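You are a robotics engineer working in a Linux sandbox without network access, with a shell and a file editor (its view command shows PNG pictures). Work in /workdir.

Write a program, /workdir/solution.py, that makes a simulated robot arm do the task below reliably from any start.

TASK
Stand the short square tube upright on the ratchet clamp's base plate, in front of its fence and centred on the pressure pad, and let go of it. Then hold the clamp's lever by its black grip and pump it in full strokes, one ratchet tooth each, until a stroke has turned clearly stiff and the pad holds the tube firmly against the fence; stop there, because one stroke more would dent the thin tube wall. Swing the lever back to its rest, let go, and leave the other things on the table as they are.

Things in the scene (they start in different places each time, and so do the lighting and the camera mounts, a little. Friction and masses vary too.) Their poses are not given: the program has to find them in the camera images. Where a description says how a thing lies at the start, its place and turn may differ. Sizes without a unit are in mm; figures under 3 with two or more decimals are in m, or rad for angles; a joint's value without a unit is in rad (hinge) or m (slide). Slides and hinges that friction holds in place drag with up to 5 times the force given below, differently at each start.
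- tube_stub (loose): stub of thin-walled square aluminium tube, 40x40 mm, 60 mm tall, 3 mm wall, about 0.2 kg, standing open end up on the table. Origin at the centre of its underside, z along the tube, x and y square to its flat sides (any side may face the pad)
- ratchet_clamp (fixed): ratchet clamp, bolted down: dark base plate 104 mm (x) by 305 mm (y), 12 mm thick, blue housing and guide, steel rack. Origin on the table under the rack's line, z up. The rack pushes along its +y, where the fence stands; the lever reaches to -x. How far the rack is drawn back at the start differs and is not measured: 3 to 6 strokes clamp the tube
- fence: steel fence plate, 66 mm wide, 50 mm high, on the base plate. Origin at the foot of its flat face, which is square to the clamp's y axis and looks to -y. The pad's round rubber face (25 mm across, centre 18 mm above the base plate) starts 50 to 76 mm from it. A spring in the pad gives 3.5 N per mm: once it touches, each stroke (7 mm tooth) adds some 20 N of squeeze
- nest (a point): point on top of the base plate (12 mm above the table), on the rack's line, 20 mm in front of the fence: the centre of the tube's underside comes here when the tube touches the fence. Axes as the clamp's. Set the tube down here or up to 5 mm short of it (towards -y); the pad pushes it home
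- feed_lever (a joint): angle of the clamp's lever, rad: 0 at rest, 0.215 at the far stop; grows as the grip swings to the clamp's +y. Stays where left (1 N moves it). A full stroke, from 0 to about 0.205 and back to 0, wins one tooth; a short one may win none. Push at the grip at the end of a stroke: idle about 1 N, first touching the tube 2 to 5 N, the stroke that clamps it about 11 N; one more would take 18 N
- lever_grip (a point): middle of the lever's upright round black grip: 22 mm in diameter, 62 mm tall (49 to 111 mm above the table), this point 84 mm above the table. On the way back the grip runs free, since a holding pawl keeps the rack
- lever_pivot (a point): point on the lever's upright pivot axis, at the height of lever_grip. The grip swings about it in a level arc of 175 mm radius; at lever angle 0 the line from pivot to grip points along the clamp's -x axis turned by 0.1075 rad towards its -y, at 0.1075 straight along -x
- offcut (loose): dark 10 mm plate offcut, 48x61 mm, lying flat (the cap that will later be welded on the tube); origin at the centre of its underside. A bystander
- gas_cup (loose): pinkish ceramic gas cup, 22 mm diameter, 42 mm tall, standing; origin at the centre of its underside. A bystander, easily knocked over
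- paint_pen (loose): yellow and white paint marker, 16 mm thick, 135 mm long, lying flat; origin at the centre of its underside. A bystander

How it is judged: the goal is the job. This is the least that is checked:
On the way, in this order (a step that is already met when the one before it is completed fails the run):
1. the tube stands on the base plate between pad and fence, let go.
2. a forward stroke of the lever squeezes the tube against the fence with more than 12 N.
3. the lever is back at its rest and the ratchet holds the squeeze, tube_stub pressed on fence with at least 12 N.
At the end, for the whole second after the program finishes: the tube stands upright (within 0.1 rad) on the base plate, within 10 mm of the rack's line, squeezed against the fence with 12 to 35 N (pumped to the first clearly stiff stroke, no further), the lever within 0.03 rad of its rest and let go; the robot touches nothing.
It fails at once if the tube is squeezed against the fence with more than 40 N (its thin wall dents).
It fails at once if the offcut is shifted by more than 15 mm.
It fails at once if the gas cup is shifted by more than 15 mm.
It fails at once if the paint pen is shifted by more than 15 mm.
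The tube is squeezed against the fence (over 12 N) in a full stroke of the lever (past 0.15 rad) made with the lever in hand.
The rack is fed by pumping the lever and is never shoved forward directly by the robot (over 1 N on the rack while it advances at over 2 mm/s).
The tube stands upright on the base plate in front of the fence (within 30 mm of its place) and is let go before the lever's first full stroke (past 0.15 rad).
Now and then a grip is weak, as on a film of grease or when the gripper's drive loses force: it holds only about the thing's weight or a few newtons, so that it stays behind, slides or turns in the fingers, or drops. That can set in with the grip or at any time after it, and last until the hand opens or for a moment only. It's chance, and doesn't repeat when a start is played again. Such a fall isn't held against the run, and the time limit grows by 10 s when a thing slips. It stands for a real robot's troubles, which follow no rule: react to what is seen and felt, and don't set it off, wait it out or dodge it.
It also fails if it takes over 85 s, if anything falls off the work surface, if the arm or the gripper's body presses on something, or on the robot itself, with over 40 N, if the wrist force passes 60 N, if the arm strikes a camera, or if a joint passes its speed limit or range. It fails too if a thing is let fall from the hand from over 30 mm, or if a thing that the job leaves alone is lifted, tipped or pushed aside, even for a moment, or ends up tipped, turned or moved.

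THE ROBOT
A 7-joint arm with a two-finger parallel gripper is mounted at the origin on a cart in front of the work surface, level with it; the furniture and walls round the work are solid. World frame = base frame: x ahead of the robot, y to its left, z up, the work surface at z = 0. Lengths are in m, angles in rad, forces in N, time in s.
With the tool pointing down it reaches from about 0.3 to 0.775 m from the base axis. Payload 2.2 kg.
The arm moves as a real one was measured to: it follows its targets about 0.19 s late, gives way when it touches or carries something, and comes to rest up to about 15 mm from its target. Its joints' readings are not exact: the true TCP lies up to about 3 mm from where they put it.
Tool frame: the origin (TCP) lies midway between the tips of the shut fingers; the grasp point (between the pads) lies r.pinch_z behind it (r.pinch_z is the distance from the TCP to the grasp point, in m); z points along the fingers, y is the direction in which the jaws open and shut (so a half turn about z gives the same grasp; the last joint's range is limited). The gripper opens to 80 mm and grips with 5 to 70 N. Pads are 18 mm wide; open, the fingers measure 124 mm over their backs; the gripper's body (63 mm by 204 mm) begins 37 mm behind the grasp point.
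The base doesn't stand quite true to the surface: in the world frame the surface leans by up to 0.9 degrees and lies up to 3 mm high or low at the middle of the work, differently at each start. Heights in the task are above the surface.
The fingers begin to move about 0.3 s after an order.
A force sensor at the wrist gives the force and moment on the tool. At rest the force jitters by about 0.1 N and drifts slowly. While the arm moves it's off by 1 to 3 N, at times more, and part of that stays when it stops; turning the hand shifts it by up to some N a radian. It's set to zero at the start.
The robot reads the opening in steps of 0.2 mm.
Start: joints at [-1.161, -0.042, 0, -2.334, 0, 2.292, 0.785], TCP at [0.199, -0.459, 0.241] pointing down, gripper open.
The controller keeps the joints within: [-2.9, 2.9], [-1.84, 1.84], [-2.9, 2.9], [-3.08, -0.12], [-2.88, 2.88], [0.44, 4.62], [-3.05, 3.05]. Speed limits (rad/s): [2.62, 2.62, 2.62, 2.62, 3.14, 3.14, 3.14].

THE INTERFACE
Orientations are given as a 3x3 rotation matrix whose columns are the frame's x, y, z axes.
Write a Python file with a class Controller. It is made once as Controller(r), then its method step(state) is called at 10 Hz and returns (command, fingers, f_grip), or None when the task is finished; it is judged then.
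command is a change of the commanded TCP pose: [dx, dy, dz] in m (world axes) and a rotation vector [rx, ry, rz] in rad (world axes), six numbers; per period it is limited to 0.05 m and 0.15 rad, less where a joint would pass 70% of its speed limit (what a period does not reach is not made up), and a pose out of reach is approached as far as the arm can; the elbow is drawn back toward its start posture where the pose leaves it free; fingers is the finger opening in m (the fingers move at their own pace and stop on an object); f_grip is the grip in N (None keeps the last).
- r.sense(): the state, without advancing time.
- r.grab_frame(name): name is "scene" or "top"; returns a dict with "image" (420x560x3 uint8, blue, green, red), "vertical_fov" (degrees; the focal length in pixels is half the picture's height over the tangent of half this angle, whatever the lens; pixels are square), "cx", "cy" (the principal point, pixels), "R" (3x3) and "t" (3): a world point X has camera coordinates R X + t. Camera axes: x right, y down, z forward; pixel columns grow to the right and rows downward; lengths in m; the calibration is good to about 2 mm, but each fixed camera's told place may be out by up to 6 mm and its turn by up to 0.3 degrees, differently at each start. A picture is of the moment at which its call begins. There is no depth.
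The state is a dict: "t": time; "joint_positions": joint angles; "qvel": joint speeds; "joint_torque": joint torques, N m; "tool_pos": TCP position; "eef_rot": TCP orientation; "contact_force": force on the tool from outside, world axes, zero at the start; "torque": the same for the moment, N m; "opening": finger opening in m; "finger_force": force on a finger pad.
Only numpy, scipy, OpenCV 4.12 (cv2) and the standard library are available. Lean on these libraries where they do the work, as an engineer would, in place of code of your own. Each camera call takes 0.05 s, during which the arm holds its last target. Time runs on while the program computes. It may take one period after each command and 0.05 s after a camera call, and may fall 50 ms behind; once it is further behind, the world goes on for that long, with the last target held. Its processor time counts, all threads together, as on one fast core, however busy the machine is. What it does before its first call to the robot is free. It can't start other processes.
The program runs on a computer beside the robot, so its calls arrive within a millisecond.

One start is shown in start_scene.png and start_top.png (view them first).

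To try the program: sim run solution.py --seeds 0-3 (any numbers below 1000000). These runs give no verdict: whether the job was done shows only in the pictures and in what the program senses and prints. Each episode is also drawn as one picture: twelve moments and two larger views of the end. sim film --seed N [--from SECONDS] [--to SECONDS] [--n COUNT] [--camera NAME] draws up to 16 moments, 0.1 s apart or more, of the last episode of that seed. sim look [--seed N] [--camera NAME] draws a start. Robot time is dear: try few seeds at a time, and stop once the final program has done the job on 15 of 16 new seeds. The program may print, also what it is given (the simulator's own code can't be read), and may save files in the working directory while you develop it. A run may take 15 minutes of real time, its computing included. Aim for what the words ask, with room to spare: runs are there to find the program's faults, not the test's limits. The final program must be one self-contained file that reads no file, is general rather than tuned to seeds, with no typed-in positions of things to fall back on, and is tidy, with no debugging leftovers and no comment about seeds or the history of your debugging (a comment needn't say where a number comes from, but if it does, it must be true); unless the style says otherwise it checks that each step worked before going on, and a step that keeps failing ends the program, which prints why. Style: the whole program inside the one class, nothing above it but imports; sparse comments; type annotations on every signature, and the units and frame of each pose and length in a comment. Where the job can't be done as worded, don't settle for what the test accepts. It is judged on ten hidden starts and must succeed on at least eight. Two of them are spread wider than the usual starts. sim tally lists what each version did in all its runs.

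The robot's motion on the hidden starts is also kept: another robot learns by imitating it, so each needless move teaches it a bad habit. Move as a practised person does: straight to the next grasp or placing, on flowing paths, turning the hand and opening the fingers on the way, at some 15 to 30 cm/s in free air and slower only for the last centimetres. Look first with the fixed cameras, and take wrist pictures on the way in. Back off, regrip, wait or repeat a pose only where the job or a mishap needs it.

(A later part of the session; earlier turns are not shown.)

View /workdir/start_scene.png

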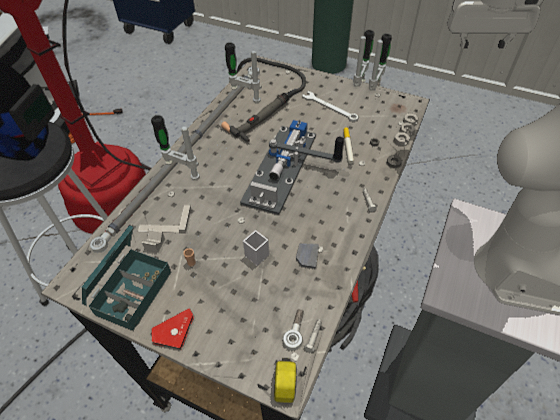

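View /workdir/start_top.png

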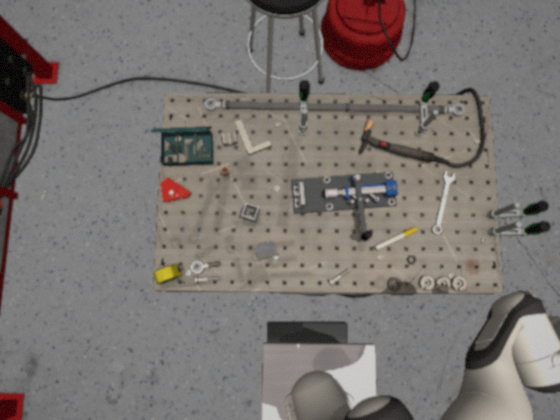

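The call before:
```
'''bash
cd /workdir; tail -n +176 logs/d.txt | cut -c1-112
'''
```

```text
18.43 back    [-136.0 -145.8   81.8] [  -2.8  -14.9    2.2] [   8.7    2.2   -3.2] [ -11.4   -0.4    7.6] [  -4.
18.53 back    [-135.9 -147.0   81.8] [  -2.5  -16.3    2.2] [   8.7    2.2   -3.2] [ -11.9    0.3    8.3] [  -5.
18.63 back    [-135.8 -148.4   81.8] [  -2.2  -17.6    2.2] [   8.7    2.2   -3.2] [ -12.2    1.1    7.2] [  -5.
18.73 back    [-135.8 -149.8   81.8] [  -1.8  -18.8    2.2] [   8.7    2.2   -3.2] [ -12.4    1.8    7.8] [  -6.
18.83 back    [-135.7 -151.1   81.8] [  -1.4  -20.0    2.2] [   8.7    2.2   -3.2] [ -12.7    2.7    7.6] [  -6.
18.93 back    [-135.5 -152.5   81.8] [  -1.0  -21.2    2.2] [   8.7    2.2   -3.2] [ -12.0    2.6    7.3] [  -7.
19.03 back    [-135.4 -153.9   81.8] [  -0.6  -22.3    2.2] [   8.7    2.2   -3.2] [ -12.4    2.8    7.5] [  -7.
19.13 back    [-135.4 -155.3   81.8] [  -0.1  -23.5    2.2] [   8.7    2.2   -3.2] [ -12.5    2.9    8.2] [  -8.
19.23 fwd     [-135.2 -157.3   81.7] [  -0.8  -19.0    2.3] [   8.7    2.2   -3.2] [ -13.0    3.6    7.1] [  -8.
19.33 fwd     [-135.3 -157.5   81.7] [  -1.3  -16.2    2.3] [   8.7    2.2   -3.2] [ -11.9    5.5    6.6] [  -9.
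19.43 fwd     [-135.3 -157.4   81.7] [  -1.8  -13.7    2.3] [   8.7    2.2   -3.2] [ -11.6    4.4    7.1] [ -10.
19.53 fwd     [-135.3 -157.4   81.7] [  -2.3  -11.2    2.3] [   8.7    2.2   -3.2] [ -11.5    3.0    6.9] [ -10.
19.63 fwd     [-135.3 -157.3   81.7] [  -2.7   -8.6    2.3] [   8.7    2.2   -3.2] [ -11.2    2.0    7.0] [ -10.
19.73 fwd     [-135.3 -157.3   81.7] [  -3.1   -6.1    2.3] [   8.7    2.2   -3.2] [ -11.2    0.7    7.3] [ -10.
19.83 fwd     [-135.3 -157.2   81.7] [  -3.5   -3.5    2.3] [   8.7    2.2   -3.2] [ -11.2   -0.4    7.1] [ -10.
19.93 fwd     [-135.3 -157.2   81.7] [  -3.8   -0.9    2.3] [   8.7    2.2   -3.2] [ -11.2   -1.3    6.9] [ -10.
20.03 fwd     [-135.3 -157.1   81.7] [  -4.1    1.6    2.3] [   8.7    2.2   -3.2] [ -10.9   -2.5    7.2] [  -9.
20.13 fwd     [-135.4 -156.5   81.7] [  -4.3    3.6    2.3] [   8.7    2.2   -3.2] [ -11.4   -3.1    7.6] [  -8.
20.23 fwd     [-135.5 -155.4   81.7] [  -4.3    5.1    2.3] [   8.7    2.2   -3.2] [ -11.8   -3.9    7.4] [  -8.
20.33 fwd     [-135.6 -154.1   81.7] [  -4.4    6.4    2.3] [   8.7    2.2   -3.2] [ -11.4   -4.3    7.6] [  -8.
20.43 fwd     [-135.8 -152.8   81.7] [  -4.4    7.7    2.3] [   8.7    2.2   -3.2] [ -11.0   -4.8    7.6] [  -8.
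20.53 fwd     [-135.9 -151.5   81.7] [  -4.4    9.1    2.3] [   8.7    2.2   -3.2] [ -10.1   -5.2    7.2] [  -8.
20.63 fwd     [-136.0 -150.3   81.7] [  -4.3   10.4    2.3] [   8.7    2.2   -3.2] [  -8.9   -5.7    6.2] [  -8.
20.73 fwd     [-136.2 -149.0   81.7] [  -4.1   11.8    2.3] [   8.7    2.2   -3.2] [  -7.9   -5.4    5.5] [  -8.
20.83 fwd     [-136.2 -147.8   81.8] [  -4.0   13.3    2.2] [   8.7    2.2   -3.2] [  -7.2   -6.3    5.3] [  -8.
20.93 fwd     [-136.3 -146.6   81.8] [  -3.9   14.7    2.2] [   8.7    2.2   -3.2] [  -6.4   -6.7    2.5] [  -8.
21.03 fwd     [-136.3 -145.4   81.9] [  -3.7   16.1    2.1] [   8.7    2.2   -3.2] [  -5.2   -6.7    0.9] [  -8.
21.13 fwd     [-136.4 -144.3   81.9] [  -3.6   17.6    2.1] [   8.7    2.2   -3.2] [  -4.7   -6.9    0.2] [  -8.
21.23 fwd     [-136.4 -143.3   81.9] [  -3.3   19.2    2.1] [   8.7    2.2   -3.2] [  -4.4   -8.0    0.7] [  -8.
21.33 fwd     [-136.4 -142.6   81.9] [  -3.1   21.1    2.1] [   8.7    2.2   -3.2] [  -4.9   -8.6    0.8] [  -7.
21.43 fwd     [-136.5 -141.7   81.9] [  -2.8   22.9    2.1] [   8.7    2.2   -3.2] [  -5.5   -9.1    0.8] [  -7.
21.53 fwd     [-136.5 -140.5   81.9] [  -2.5   24.3    2.1] [   8.7    2.2   -3.2] [  -6.2   -9.5    1.0] [  -7.
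21.63 fwd     [-136.5 -139.2   81.9] [  -2.1   25.5    2.1] [   8.7    2.2   -3.2] [  -5.7  -10.4    0.6] [  -6.
21.73 fwd     [-136.5 -137.8   81.9] [  -1.8   26.8    2.1] [   8.7    2.2   -3.2] [  -6.1  -10.7    1.0] [  -6.
21.83 fwd     [-136.5 -136.5   82.0] [  -1.3   28.1    2.0] [   8.7    2.2   -3.2] [  -6.1  -10.9    1.8] [  -6.
21.93 fwd     [-136.5 -135.1   82.0] [  -0.8   29.2    2.0] [   8.7    2.2   -3.2] [  -6.3  -11.5    1.9] [  -6.
22.03 fwd     [-136.6 -133.0   82.0] [  -0.3   29.7    2.0] [   8.7    2.2   -3.2] [  -6.9  -11.5    1.9] [  -6.
22.13 fwd     [-136.7 -130.4   82.0] [   0.3   29.7    2.0] [   8.7    2.2   -3.2] [  -7.2  -11.7    2.1] [  -6.
22.23 fwd     [-136.7 -127.2   82.1] [   0.9   29.1    1.9] [   8.7    2.2   -3.2] [  -9.2  -10.5    2.8] [  -6.
22.33 fwd     [-136.7 -124.2   82.1] [   1.5   28.6    1.9] [   8.7    2.2   -3.2] [  -7.0  -10.9    2.5] [  -6.
22.43 fwd     [-136.6 -121.8   82.1] [   2.1   28.7    1.9] [   8.7    2.2   -3.2] [  -9.2  -10.8    4.1] [  -6.
22.53 fwd     [-136.5 -119.6   82.1] [   2.7   29.0    1.9] [   8.7    2.2   -3.2] [  -8.4  -11.4    2.1] [  -6.
22.63 fwd     [-136.5 -119.2   82.1] [   3.5   31.2    1.9] [   8.7    2.2   -3.2] [  -9.2  -15.9    3.1] [  -6.
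22.73 fwd     [-136.5 -119.2   82.1] [   4.2   33.7    1.9] [   8.7    2.2   -3.2] [ -10.0  -16.5    3.8] [  -5.
22.83 back    [-136.5 -119.2   82.1] [   3.5   31.2    1.9] [   8.7    2.2   -3.2] [ -10.2  -17.0    4.2] [  -5.
22.98 back    [-136.5 -119.2   82.2] [   2.7   28.7    1.8] [   8.7    2.2   -3.2] [ -10.8  -18.2    4.2] [  -4.
23.08 back    [-136.5 -119.2   82.2] [   2.1   26.1    1.8] [   8.7    2.2   -3.2] [ -10.6  -18.1    4.0] [  -4.
23.18 back    [-136.5 -119.2   82.2] [   1.4   23.6    1.8] [   8.7    2.2   -3.2] [ -10.8  -17.4    4.2] [  -4.
23.28 back    [-136.5 -119.3   82.2] [   0.8   21.1    1.8] [   8.7    2.2   -3.2] [ -10.8  -16.5    4.2] [  -4.
23.38 back    [-136.5 -119.3   82.2] [   0.2   18.6    1.8] [   8.7    2.2   -3.2] [ -10.7  -15.5    4.0] [  -4.
23.48 back    [-136.5 -119.3   82.2] [  -0.3   16.1    1.8] [   8.7    2.2   -3.2] [ -10.7  -14.5    4.0] [  -4.
23.58 back    [-136.5 -119.4   82.1] [  -0.8   13.5    1.9] [   8.7    2.2   -3.2] [ -10.5  -13.3    3.9] [  -4.
23.68 back    [-136.5 -119.4   82.1] [  -1.3   11.0    1.9] [   8.7    2.2   -3.2] [ -10.4  -12.4    4.5] [  -4.
23.78 back    [-136.6 -119.5   82.1] [  -1.7    8.4    1.9] [   8.7    2.2   -3.2] [  -9.9  -11.3    4.4] [  -4.
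23.88 back    [-136.6 -119.5   82.1] [  -2.1    5.9    1.9] [   8.7    2.2   -3.2] [  -9.9   -9.9    4.1] [  -4.
23.98 back    [-136.6 -119.6   82.1] [  -2.4    3.3    1.9] [   8.7    2.2   -3.2] [  -9.8   -8.7    4.4] [  -4.
24.08 back    [-136.6 -119.6   82.1] [  -2.7    0.8    1.9] [   8.7    2.2   -3.2] [  -9.4   -7.4    4.4] [  -4.
24.18 back    [-136.6 -119.7   82.1] [  -3.0   -1.8    1.9] [   8.7    2.2   -3.2] [  -9.7   -6.2    4.6] [  -4.
24.28 back    [-136.6 -120.1   82.0] [  -3.2   -4.0    2.0] [   8.7    2.2   -3.2] [ -11.0   -4.9    7.7] [  -4.
24.38 back    [-136.7 -120.6   82.0] [  -3.3   -6.1    2.0] [   8.7    2.2   -3.2] [ -11.3   -4.6    7.6] [  -4.
24.48 back    [-136.7 -121.5   82.0] [  -3.3   -7.8    2.0] [   8.7    2.2   -3.2] [ -11.4   -3.8    7.1] [  -4.
24.58 back    [-136.9 -122.8   82.0] [  -3.3   -9.1    2.0] [   8.7    2.2   -3.2] [ -11.1   -2.7    7.8] [  -4.
24.68 back    [-137.0 -124.3   82.0] [  -3.3  -10.2    2.0] [   8.7    2.2   -3.2] [ -11.8   -1.9    7.5] [  -4.
24.78 back    [-137.1 -125.8   82.0] [  -3.2  -11.3    2.0] [   8.7    2.2   -3.2] [ -12.0   -1.8    7.2] [  -4.
24.88 back    [-137.2 -127.3   82.0] [  -3.1  -12.5    2.0] [   8.7    2.2   -3.2] [ -11.3   -1.0    7.2] [  -4.
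24.98 back    [-137.3 -128.8   82.0] [  -3.0  -13.6    2.0] [   8.7    2.2   -3.2] [ -11.2   -1.1    7.0] [  -5.
25.08 back    [-137.3 -130.3   82.0] [  -2.8  -14.7    2.0] [   8.7    2.2   -3.2] [ -11.2   -0.0    6.2] [  -5.
25.18 back    [-137.4 -131.8   81.9] [  -2.6  -15.9    2.1] [   8.7    2.2   -3.2] [ -11.2   -0.1    6.5] [  -5.
25.28 back    [-137.5 -133.3   81.9] [  -2.4  -17.0    2.1] [   8.7    2.2   -3.2] [ -11.1    0.3    7.1] [  -5.
25.38 back    [-137.5 -134.8   81.9] [  -2.2  -18.1    2.1] [   8.7    2.2   -3.2] [ -11.5    1.3    6.6] [  -5.
25.48 back    [-137.5 -136.3   81.9] [  -1.9  -19.2    2.1] [   8.7    2.2   -3.2] [ -11.4    2.0    7.0] [  -5.
25.58 back    [-137.5 -137.8   81.9] [  -1.6  -20.4    2.1] [   8.7    2.2   -3.2] [ -10.9    2.3    6.5] [  -5.
25.68 back    [-137.5 -139.3   81.9] [  -1.3  -21.5    2.1] [   8.7    2.2   -3.2] [ -12.2    2.8    7.0] [  -5.
25.78 fwd     [-137.5 -140.8   81.9] [  -1.6  -17.4    2.1] [   8.7    2.2   -3.2] [ -12.0    3.7    7.5] [  -5.
25.88 fwd     [-137.5 -142.2   81.9] [  -1.9  -13.3    2.1] [   8.7    2.2   -3.2] [ -12.1    3.6    7.2] [  -5.
25.98 fwd     [-137.4 -142.8   81.9] [  -2.2  -10.2    2.1] [   8.7    2.2   -3.2] [ -11.7    2.4    7.4] [  -5.
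26.08 fwd     [-137.5 -142.7   81.9] [  -2.4   -7.6    2.1] [   8.7    2.2   -3.2] [ -11.6    1.4    7.2] [  -5.
26.18 fwd     [-137.5 -142.7   81.9] [  -2.6   -5.0    2.1] [   8.7    2.2   -3.2] [ -11.2    0.4    7.2] [  -5.
26.28 fwd     [-137.5 -142.5   81.9] [  -2.7   -2.5    2.1] [   8.7    2.2   -3.2] [ -10.9   -0.2    6.7] [  -5.
26.38 fwd     [-137.5 -142.1   81.9] [  -2.7   -0.3    2.1] [   8.7    2.2   -3.2] [  -9.5   -1.6    5.4] [  -5.
26.48 fwd     [-137.6 -141.9   81.9] [  -2.7    2.1    2.1] [   8.7    2.2   -3.2] [  -8.3   -2.0    5.0] [  -5.
26.58 fwd     [-137.6 -141.5   81.9] [  -2.7    4.3    2.1] [   8.7    2.2   -3.2] [  -6.9   -2.5    3.6] [  -6.
26.68 fwd     [-137.6 -140.7   81.9] [  -2.6    6.2    2.1] [   8.7    2.2   -3.2] [  -5.6   -2.6    1.0] [  -6.
26.78 fwd     [-137.6 -139.7   81.9] [  -2.6    7.8    2.1] [   8.7    2.2   -3.2] [  -4.0   -3.7   -0.8] [  -6.
26.88 fwd     [-137.6 -138.6   81.9] [  -2.5    9.3    2.1] [   8.7    2.2   -3.2] [  -4.6   -3.7   -0.9] [  -7.
26.98 fwd     [-137.6 -137.4   82.0] [  -2.3   10.7    2.0] [   8.7    2.2   -3.2] [  -4.7   -4.4   -0.9] [  -7.
27.08 fwd     [-137.6 -136.1   82.0] [  -2.1   12.0    2.0] [   8.7    2.2   -3.2] [  -4.1   -4.5   -0.8] [  -7.
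27.18 fwd     [-137.6 -134.7   82.0] [  -1.9   13.3    2.0] [   8.7    2.2   -3.2] [  -4.6   -4.9   -0.3] [  -7.
27.28 fwd     [-137.6 -133.3   82.0] [  -1.7   14.5    2.0] [   8.7    2.2   -3.2] [  -4.4   -5.2   -0.8] [  -7.
27.38 fwd     [-137.5 -131.9   82.0] [  -1.4   15.6    2.0] [   8.7    2.2   -3.2] [  -4.9   -5.9   -0.5] [  -7.
27.48 fwd     [-137.5 -130.5   82.0] [  -1.2   16.9    2.0] [   8.7    2.2   -3.2] [  -5.4   -6.9    0.6] [  -7.
27.58 fwd     [-137.4 -129.6   82.0] [  -0.8   18.6    2.0] [   8.7    2.2   -3.2] [  -5.5   -7.5    0.6] [  -7.
27.68 fwd     [-137.4 -128.7   82.0] [  -0.4   20.3    2.0] [   8.7    2.2   -3.2] [  -6.0   -8.3   -0.0] [  -7.
27.78 fwd     [-137.3 -127.5   82.1] [  -0.1   21.6    1.9] [   8.7    2.2   -3.2] [  -6.5   -8.5    1.0] [  -7.
27.88 fwd     [-137.2 -126.0   82.1] [   0.3   22.7    1.9] [   8.7    2.2   -3.2] [  -6.7   -9.4    0.8] [  -7.
27.98 fwd     [-137.1 -124.6   82.1] [   0.8   23.9    1.9] [   8.7    2.2   -3.2] [  -7.2  -10.3    1.2] [  -7.
28.08 fwd     [-137.0 -123.2   82.1] [   1.2   25.1    1.9] [   8.7    2.2   -3.2] [  -6.8  -10.4    1.7] [  -7.
28.18 fwd     [-136.9 -121.8   82.1] [   1.7   26.2    1.9] [   8.7    2.2   -3.2] [  -7.8  -11.0    1.6] [  -7.
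28.28 fwd     [-136.7 -120.5   82.1] [   2.2   27.4    1.9] [   8.7    2.2   -3.2] [  -8.5  -11.5    2.3] [  -7.
28.38 fwd     [-136.6 -119.3   82.1] [   2.8   28.8    1.9] [   8.7    2.2   -3.2] [ -10.5  -14.4    4.9] [  -7.
28.48 fwd     [-136.6 -119.3   82.1] [   3.5   31.3    1.9] [   8.7    2.2   -3.2] [ -10.6  -15.2    5.0] [  -7.
28.58 fwd     [-136.6 -119.3   82.1] [   4.3   33.8    1.9] [   8.7    2.2   -3.2] [ -10.3  -15.9    4.6] [  -7.
28.68 back    [-136.6 -119.2   82.2] [   3.5   31.2    1.8] [   8.7    2.2   -3.2] [ -10.8  -17.3    4.6] [  -6.
28.83 back    [-136.6 -119.2   82.2] [   2.8   28.7    1.8] [   8.7    2.2   -3.2] [ -10.5  -18.1    4.2] [  -5.
28.93 back    [-136.6 -119.2   82.2] [   2.1   26.2    1.8] [   8.7    2.2   -3.2] [ -10.6  -17.5    4.1] [  -5.
29.03 back    [-136.6 -119.3   82.2] [   1.4   23.7    1.8] [   8.7    2.2   -3.2] [ -10.7  -16.7    4.3] [  -5.
29.13 back    [-136.6 -119.3   82.2] [   0.8   21.1    1.8] [   8.7    2.2   -3.2] [ -11.0  -15.8    4.4] [  -5.
29.23 back    [-136.6 -119.3   82.2] [   0.2   18.6    1.8] [   8.7    2.2   -3.2] [ -10.9  -14.5    4.2] [  -5.
29.33 back    [-136.6 -119.4   82.2] [  -0.3   16.1    1.8] [   8.7    2.2   -3.2] [ -11.1  -13.9    4.3] [  -5.
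29.43 back    [-136.6 -119.4   82.1] [  -0.8   13.5    1.9] [   8.7    2.2   -3.2] [ -10.8  -12.8    4.3] [  -5.
29.53 back    [-136.6 -119.4   82.1] [  -1.2   11.0    1.9] [   8.7    2.2   -3.2] [ -10.6  -11.5    4.1] [  -5.
29.63 back    [-136.6 -119.5   82.1] [  -1.6    8.4    1.9] [   8.7    2.2   -3.2] [ -10.2  -10.7    4.2] [  -5.
29.73 back    [-136.6 -119.5   82.1] [  -2.0    5.9    1.9] [   8.7    2.2   -3.2] [  -9.9   -9.5    4.5] [  -5.
29.83 back    [-136.6 -119.6   82.1] [  -2.3    3.3    1.9] [   8.7    2.2   -3.2] [  -9.9   -8.5    4.2] [  -5.
29.93 back    [-136.6 -119.6   82.1] [  -2.6    0.8    1.9] [   8.7    2.2   -3.2] [  -9.5   -7.2    4.5] [  -5.
30.03 back    [-136.6 -119.7   82.1] [  -2.9   -1.8    1.9] [   8.7    2.2   -3.2] [  -9.4   -6.2    4.5] [  -5.
30.13 back    [-136.7 -119.8   82.1] [  -3.1   -4.2    1.9] [   8.7    2.2   -3.2] [ -10.4   -5.5    6.0] [  -5.
30.23 back    [-136.7 -120.2   82.0] [  -3.3   -6.5    2.0] [   8.7    2.2   -3.2] [ -11.0   -4.4    7.2] [  -5.
30.33 back    [-136.8 -120.9   82.0] [  -3.3   -8.4    2.0] [   8.7    2.2   -3.2] [ -11.0   -3.6    7.7] [  -5.
30.43 back    [-136.9 -121.9   82.0] [  -3.3  -10.0    2.0] [   8.7    2.2   -3.2] [ -10.5   -3.7    7.3] [  -5.
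30.53 back    [-137.0 -123.4   82.0] [  -3.3  -11.2    2.0] [   8.7    2.2   -3.2] [ -10.6   -2.8    7.7] [  -5.
30.63 back    [-137.1 -124.9   82.0] [  -3.2  -12.3    2.0] [   8.7    2.2   -3.2] [ -11.2   -2.5    6.9] [  -5.
30.73 back    [-137.2 -126.4   82.0] [  -3.1  -13.4    2.0] [   8.7    2.2   -3.2] [ -11.3   -1.3    7.4] [  -5.
30.83 back    [-137.3 -127.9   82.0] [  -3.0  -14.6    2.0] [   8.7    2.2   -3.2] [ -10.5   -0.6    7.3] [  -5.
30.93 back    [-137.4 -129.3   82.0] [  -2.8  -15.7    2.0] [   8.7    2.2   -3.2] [ -11.1   -0.7    7.4] [  -5.
31.03 back    [-137.4 -130.8   81.9] [  -2.6  -16.8    2.1] [   8.7    2.2   -3.2] [ -11.2   -0.3    6.8] [  -5.
31.13 back    [-137.5 -132.3   81.9] [  -2.4  -18.0    2.1] [   8.7    2.2   -3.2] [ -11.0    0.2    7.1] [  -5.
31.23 back    [-137.5 -133.8   81.9] [  -2.1  -19.1    2.1] [   8.7    2.2   -3.2] [ -10.7    1.7    6.7] [  -5.
31.33 back    [-137.5 -135.3   81.9] [  -1.9  -20.2    2.1] [   8.7    2.2   -3.2] [ -11.1    1.7    7.2] [  -5.
31.43 back    [-137.6 -136.8   81.9] [  -1.5  -21.4    2.1] [   8.7    2.2   -3.2] [ -11.4    1.7    7.0] [  -5.
31.53 back    [-137.6 -138.3   81.9] [  -1.2  -22.5    2.1] [   8.7    2.2   -3.2] [ -11.5    2.8    7.4] [  -5.
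31.63 fwd     [-137.6 -139.7   81.9] [  -1.6  -18.4    2.1] [   8.7    2.2   -3.2] [ -12.0    3.3    7.3] [  -5.
31.73 fwd     [-137.5 -141.2   81.9] [  -1.9  -14.3    2.1] [   8.7    2.2   -3.2] [ -11.8    3.8    7.6] [  -5.
31.83 fwd     [-137.5 -141.7   81.9] [  -2.1  -11.2    2.1] [   8.7    2.2   -3.2] [ -11.6    2.7    7.0] [  -5.
31.93 fwd     [-137.5 -141.7   81.9] [  -2.3   -8.6    2.1] [   8.7    2.2   -3.2] [ -11.7    2.8    7.0] [  -5.
32.03 fwd     [-137.5 -141.7   81.9] [  -2.5   -6.0    2.1] [   8.7    2.2   -3.2] [ -11.4    1.7    7.1] [  -6.
32.13 fwd     [-137.5 -141.6   81.9] [  -2.6   -3.4    2.1] [   8.7    2.2   -3.2] [ -11.4    0.7    7.0] [  -6.
32.23 fwd     [-137.5 -141.6   81.9] [  -2.7   -0.8    2.1] [   8.7    2.2   -3.2] [ -11.0   -0.1    6.8] [  -6.
32.33 fwd     [-137.6 -141.3   81.9] [  -2.7    1.5    2.1] [   8.7    2.2   -3.2] [  -9.8   -0.9    5.8] [  -6.
32.43 fwd     [-137.6 -141.0   81.9] [  -2.7    3.8    2.1] [   8.7    2.2   -3.2] [  -8.5   -1.6    4.8] [  -6.
32.53 fwd     [-137.7 -140.6   81.9] [  -2.6    6.1    2.1] [   8.7    2.2   -3.2] [  -7.0   -2.1    3.6] [  -6.
32.63 fwd     [-137.7 -139.9   81.9] [  -2.5    8.0    2.1] [   8.7    2.2   -3.2] [  -4.9   -3.0    1.1] [  -6.
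32.73 fwd     [-137.7 -138.7   81.9] [  -2.4    9.4    2.1] [   8.7    2.2   -3.2] [  -4.2   -3.0   -0.5] [  -6.
32.83 fwd     [-137.7 -137.4   82.0] [  -2.3   10.7    2.0] [   8.7    2.2   -3.2] [  -4.6   -3.9   -0.5] [  -6.
32.93 fwd     [-137.7 -135.9   82.0] [  -2.1   11.9    2.0] [   8.7    2.2   -3.2] [  -4.7   -4.8   -0.3] [  -6.
33.03 fwd     [-137.7 -134.5   82.0] [  -1.9   13.1    2.0] [   8.7    2.2   -3.2] [  -4.9   -4.8   -0.2] [  -6.
33.13 fwd     [-137.6 -133.1   82.0] [  -1.7   14.3    2.0] [   8.7    2.2   -3.2] [  -4.5   -4.8   -0.5] [  -6.
33.23 fwd     [-137.6 -131.7   82.0] [  -1.4   15.5    2.0] [   8.7    2.2   -3.2] [  -4.6   -5.7    0.2] [  -6.
33.33 fwd     [-137.5 -130.4   82.0] [  -1.1   16.8    2.0] [   8.7    2.2   -3.2] [  -5.0   -6.8    0.2] [  -6.
33.43 fwd     [-137.5 -129.6   82.0] [  -0.8   18.5    2.0] [   8.7    2.2   -3.2] [  -5.2   -7.6    0.9] [  -6.
33.53 fwd     [-137.4 -128.6   82.0] [  -0.4   20.2    2.0] [   8.7    2.2   -3.2] [  -6.0   -8.2    0.7] [  -6.
33.63 fwd     [-137.3 -127.3   82.1] [  -0.0   21.4    1.9] [   8.7    2.2   -3.2] [  -5.8   -8.4    0.5] [  -6.
33.73 fwd     [-137.2 -125.9   82.1] [   0.4   22.6    1.9] [   8.7    2.2   -3.2] [  -6.6   -9.0    0.8] [  -6.
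33.83 fwd     [-137.1 -124.4   82.1] [   0.8   23.7    1.9] [   8.7    2.2   -3.2] [  -6.2   -9.7    1.3] [  -6.
33.93 fwd     [-137.0 -123.1   82.1] [   1.3   24.9    1.9] [   8.7    2.2   -3.2] [  -7.1  -10.7    1.8] [  -6.
34.03 fwd     [-136.9 -121.7   82.1] [   1.7   26.1    1.9] [   8.7    2.2   -3.2] [  -7.8  -11.2    2.3] [  -6.
34.13 fwd     [-136.7 -120.3   82.1] [   2.3   27.2    1.9] [   8.7    2.2   -3.2] [  -8.1  -11.7    2.1] [  -6.
34.23 fwd     [-136.6 -119.3   82.1] [   2.8   28.8    1.9] [   8.7    2.2   -3.2] [  -9.1  -15.1    3.1] [  -5.
34.33 fwd     [-136.6 -119.3   82.1] [   3.6   31.3    1.9] [   8.7    2.2   -3.2] [  -9.4  -14.6    3.3] [  -5.
34.43 fwd     [-136.6 -119.3   82.1] [   4.3   33.8    1.9] [   8.7    2.2   -3.2] [  -9.8  -16.0    3.5] [  -5.
34.53 back    [-136.6 -119.2   82.2] [   3.5   31.2    1.8] [   8.7    2.2   -3.2] [ -10.6  -17.7    4.1] [  -5.
34.68 back    [-136.6 -119.2   82.2] [   2.8   28.7    1.8] [   8.7    2.2   -3.2] [ -10.6  -18.8    4.4] [  -5.
34.78 back    [-136.6 -119.2   82.2] [   2.1   26.2    1.8] [   8.7    2.2   -3.2] [ -10.6  -17.7    4.4] [  -5.
34.88 back    [-136.6 -119.3   82.2] [   1.4   23.7    1.8] [   8.7    2.2   -3.2] [ -11.0  -16.6    4.4] [  -5.
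34.98 back    [-136.6 -119.3   82.2] [   0.8   21.1    1.8] [   8.7    2.2   -3.2] [ -10.9  -15.7    4.3] [  -5.
35.08 back    [-136.6 -119.3   82.2] [   0.2   18.6    1.8] [   8.7    2.2   -3.2] [ -11.0  -15.0    4.4] [  -5.
35.18 back    [-136.6 -119.4   82.2] [  -0.3   16.1    1.8] [   8.7    2.2   -3.2] [ -11.3  -13.6    4.2] [  -5.
35.28 back    [-136.6 -119.4   82.1] [  -0.8   13.5    1.9] [   8.7    2.2   -3.2] [ -11.0  -12.5    4.2] [  -5.
35.38 back    [-136.6 -119.5   82.1] [  -1.2   11.0    1.9] [   8.7    2.2   -3.2] [ -10.5  -11.7    4.6] [  -5.
35.48 back    [-136.6 -119.5   82.1] [  -1.6    8.4    1.9] [   8.7    2.2   -3.2] [ -10.3  -10.5    4.3] [  -5.
35.58 back    [-136.6 -119.5   82.1] [  -2.0    5.9    1.9] [   8.7    2.2   -3.2] [ -10.0   -9.6    4.7] [  -5.
35.68 back    [-136.6 -119.6   82.1] [  -2.3    3.3    1.9] [   8.7    2.2   -3.2] [  -9.9   -8.7    4.3] [  -5.
35.78 back    [-136.6 -119.6   82.1] [  -2.6    0.8    1.9] [   8.7    2.2   -3.2] [  -9.6   -7.6    4.6] [  -5.
35.88 back    [-136.6 -119.7   82.1] [  -2.9   -1.8    1.9] [   8.7    2.2   -3.2] [  -9.7   -6.6    4.7] [  -5.
35.98 back    [-136.7 -119.9   82.0] [  -3.1   -4.2    2.0] [   8.7    2.2   -3.2] [ -10.5   -5.6    6.9] [  -5.
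36.08 back    [-136.7 -120.2   82.0] [  -3.3   -6.5    2.0] [   8.7    2.2   -3.2] [ -11.1   -4.7    8.1] [  -5.
36.18 back    [-136.8 -120.9   82.0] [  -3.3   -8.5    2.0] [   8.7    2.2   -3.2] [ -11.0   -3.9    7.7] [  -5.
36.28 back    [-136.8 -121.9   82.0] [  -3.4  -10.0    2.0] [   8.7    2.2   -3.2] [ -10.9   -3.3    7.2] [  -5.
36.38 back    [-137.0 -123.3   82.0] [  -3.3  -11.3    2.0] [   8.7    2.2   -3.2] [ -11.3   -2.8    6.8] [  -5.
36.48 back    [-137.1 -124.8   82.0] [  -3.2  -12.4    2.0] [   8.7    2.2   -3.2] [ -10.7   -2.0    6.9] [  -5.
36.58 back    [-137.2 -126.3   82.0] [  -3.1  -13.5    2.0] [   8.7    2.2   -3.2] [ -10.8   -1.4    7.3] [  -5.
36.68 back    [-137.3 -127.8   82.0] [  -3.0  -14.6    2.0] [   8.7    2.2   -3.2] [ -11.1   -1.1    6.7] [  -5.
36.78 back    [-137.4 -129.3   82.0] [  -2.8  -15.8    2.0] [   8.7    2.2   -3.2] [ -11.2   -0.4    7.0] [  -5.
36.88 back    [-137.4 -130.8   81.9] [  -2.6  -16.9    2.1] [   8.7    2.2   -3.2] [ -11.1    0.3    7.1] [  -5.
36.98 back    [-137.5 -132.2   81.9] [  -2.4  -18.1    2.1] [   8.7    2.2   -3.2] [ -10.7    1.0    7.2] [  -5.
37.08 back    [-137.5 -133.7   81.9] [  -2.1  -19.2    2.1] [   8.7    2.2   -3.2] [ -11.2    0.6    6.9] [  -5.
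37.18 back    [-137.5 -135.2   81.9] [  -1.9  -20.3    2.1] [   8.7    2.2   -3.2] [ -11.2    1.3    7.2] [  -5.
37.28 back    [-137.6 -136.7   81.9] [  -1.5  -21.4    2.1] [   8.7    2.2   -3.2] [ -11.2    1.7    6.7] [  -5.
37.38 back    [-137.6 -138.2   81.9] [  -1.2  -22.6    2.1] [   8.7    2.2   -3.2] [ -11.2    2.1    7.3] [  -5.
37.48 back    [-137.6 -139.7   81.9] [  -0.9  -23.7    2.1] [   8.7    2.2   -3.2] [ -11.7    2.4    6.9] [  -5.
37.58 fwd     [-137.5 -141.1   81.9] [  -1.3  -19.6    2.1] [   8.7    2.2   -3.2] [ -11.8    3.3    6.8] [  -6.
37.68 fwd     [-137.5 -142.6   81.9] [  -1.6  -15.5    2.1] [   8.7    2.2   -3.2] [ -12.4    3.5    7.3] [  -6.
37.78 fwd     [-137.5 -143.1   81.9] [  -1.9  -12.4    2.1] [   8.7    2.2   -3.2] [ -11.8    2.6    7.2] [  -6.
37.88 fwd     [-137.5 -143.1   81.9] [  -2.2   -9.8    2.1] [   8.7    2.2   -3.2] [ -12.2    2.8    7.1] [  -6.
37.98 fwd     [-137.5 -143.1   81.9] [  -2.4   -7.2    2.1] [   8.7    2.2   -3.2] [ -11.7    1.8    7.2] [  -6.
38.08 fwd     [-137.5 -143.0   81.9] [  -2.5   -4.6    2.1] [   8.7    2.2   -3.2] [ -11.8    0.9    7.2] [  -6.
38.18 fwd     [-137.5 -143.0   81.9] [  -2.6   -2.1    2.1] [   8.7    2.2   -3.2] [ -11.5   -0.1    7.0] [  -6.
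38.28 fwd     [-137.5 -142.7   81.9] [  -2.7    0.3    2.1] [   8.7    2.2   -3.2] [ -10.2   -0.6    5.9] [  -6.
38.38 fwd     [-137.6 -142.4   81.9] [  -2.7    2.6    2.1] [   8.7    2.2   -3.2] [  -8.6   -1.6    5.5] [  -6.
38.48 fwd     [-137.6 -142.1   81.9] [  -2.7    4.9    2.1] [   8.7    2.2   -3.2] [  -7.6   -1.6    4.3] [  -6.
38.58 fwd     [-137.7 -141.3   81.9] [  -2.6    6.8    2.1] [   8.7    2.2   -3.2] [  -5.8   -2.1    1.8] [  -6.
38.68 fwd     [-137.7 -140.1   81.9] [  -2.5    8.2    2.1] [   8.7    2.2   -3.2] [  -3.9   -2.3   -1.0] [  -6.
38.78 fwd     [-137.7 -138.8   82.0] [  -2.4    9.5    2.0] [   8.7    2.2   -3.2] [  -3.5   -3.2   -0.9] [  -6.
38.88 fwd     [-137.7 -137.3   82.0] [  -2.3   10.7    2.0] [   8.7    2.2   -3.2] [  -4.4   -4.2   -0.8] [  -6.
38.98 fwd     [-137.7 -135.9   82.0] [  -2.1   11.8    2.0] [   8.7    2.2   -3.2] [  -4.1   -3.3   -0.6] [  -6.
39.08 fwd     [-137.6 -134.5   82.0] [  -1.9   13.1    2.0] [   8.7    2.2   -3.2] [  -4.8   -4.2   -0.3] [  -6.
39.18 fwd     [-137.6 -133.1   82.0] [  -1.7   14.2    2.0] [   8.7    2.2   -3.2] [  -5.5   -4.9   -0.2] [  -6.
39.28 fwd     [-137.6 -131.7   82.0] [  -1.4   15.5    2.0] [   8.7    2.2   -3.2] [  -5.3   -5.9    0.0] [  -6.
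39.38 fwd     [-137.5 -130.4   82.0] [  -1.1   16.7    2.0] [   8.7    2.2   -3.2] [  -5.2   -6.7    0.2] [  -6.
39.48 fwd     [-137.5 -129.6   82.0] [  -0.8   18.5    2.0] [   8.7    2.2   -3.2] [  -5.8   -7.6    0.5] [  -6.
39.58 fwd     [-137.4 -128.6   82.0] [  -0.4   20.1    2.0] [   8.7    2.2   -3.2] [  -6.0   -7.9    0.6] [  -6.
39.68 fwd     [-137.3 -127.3   82.1] [  -0.0   21.4    1.9] [   8.7    2.2   -3.2] [  -6.1   -8.2    1.4] [  -6.
39.78 fwd     [-137.2 -125.8   82.1] [   0.4   22.5    1.9] [   8.7    2.2   -3.2] [  -6.6   -9.6    1.0] [  -6.
39.88 fwd     [-137.1 -124.4   82.1] [   0.8   23.7    1.9] [   8.7    2.2   -3.2] [  -6.7   -9.8    1.5] [  -6.
39.98 fwd     [-137.0 -123.0   82.1] [   1.3   24.9    1.9] [   8.7    2.2   -3.2] [  -7.2  -10.0    1.3] [  -6.
40.08 fwd     [-136.9 -121.6   82.1] [   1.7   26.0    1.9] [   8.7    2.2   -3.2] [  -7.8  -11.1    1.4] [  -5.
40.18 fwd     [-136.7 -120.2   82.1] [   2.3   27.2    1.9] [   8.7    2.2   -3.2] [  -7.7  -11.1    1.8] [  -5.
40.28 fwd     [-136.6 -119.3   82.1] [   2.8   28.8    1.9] [   8.7    2.2   -3.2] [  -9.3  -15.0    3.4] [  -5.
40.38 fwd     [-136.6 -119.3   82.1] [   3.6   31.3    1.9] [   8.7    2.2   -3.2] [  -9.5  -14.6    3.4] [  -5.
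40.48 fwd     [-136.6 -119.3   82.1] [   4.3   33.8    1.9] [   8.7    2.2   -3.2] [  -9.9  -16.3    3.8] [  -5.
40.58 fwd     [-136.6 -119.2   82.2] [   4.3   33.7    1.8] [   8.7    2.2   -3.2] [ -10.6  -17.5    4.0] [  -5.
```

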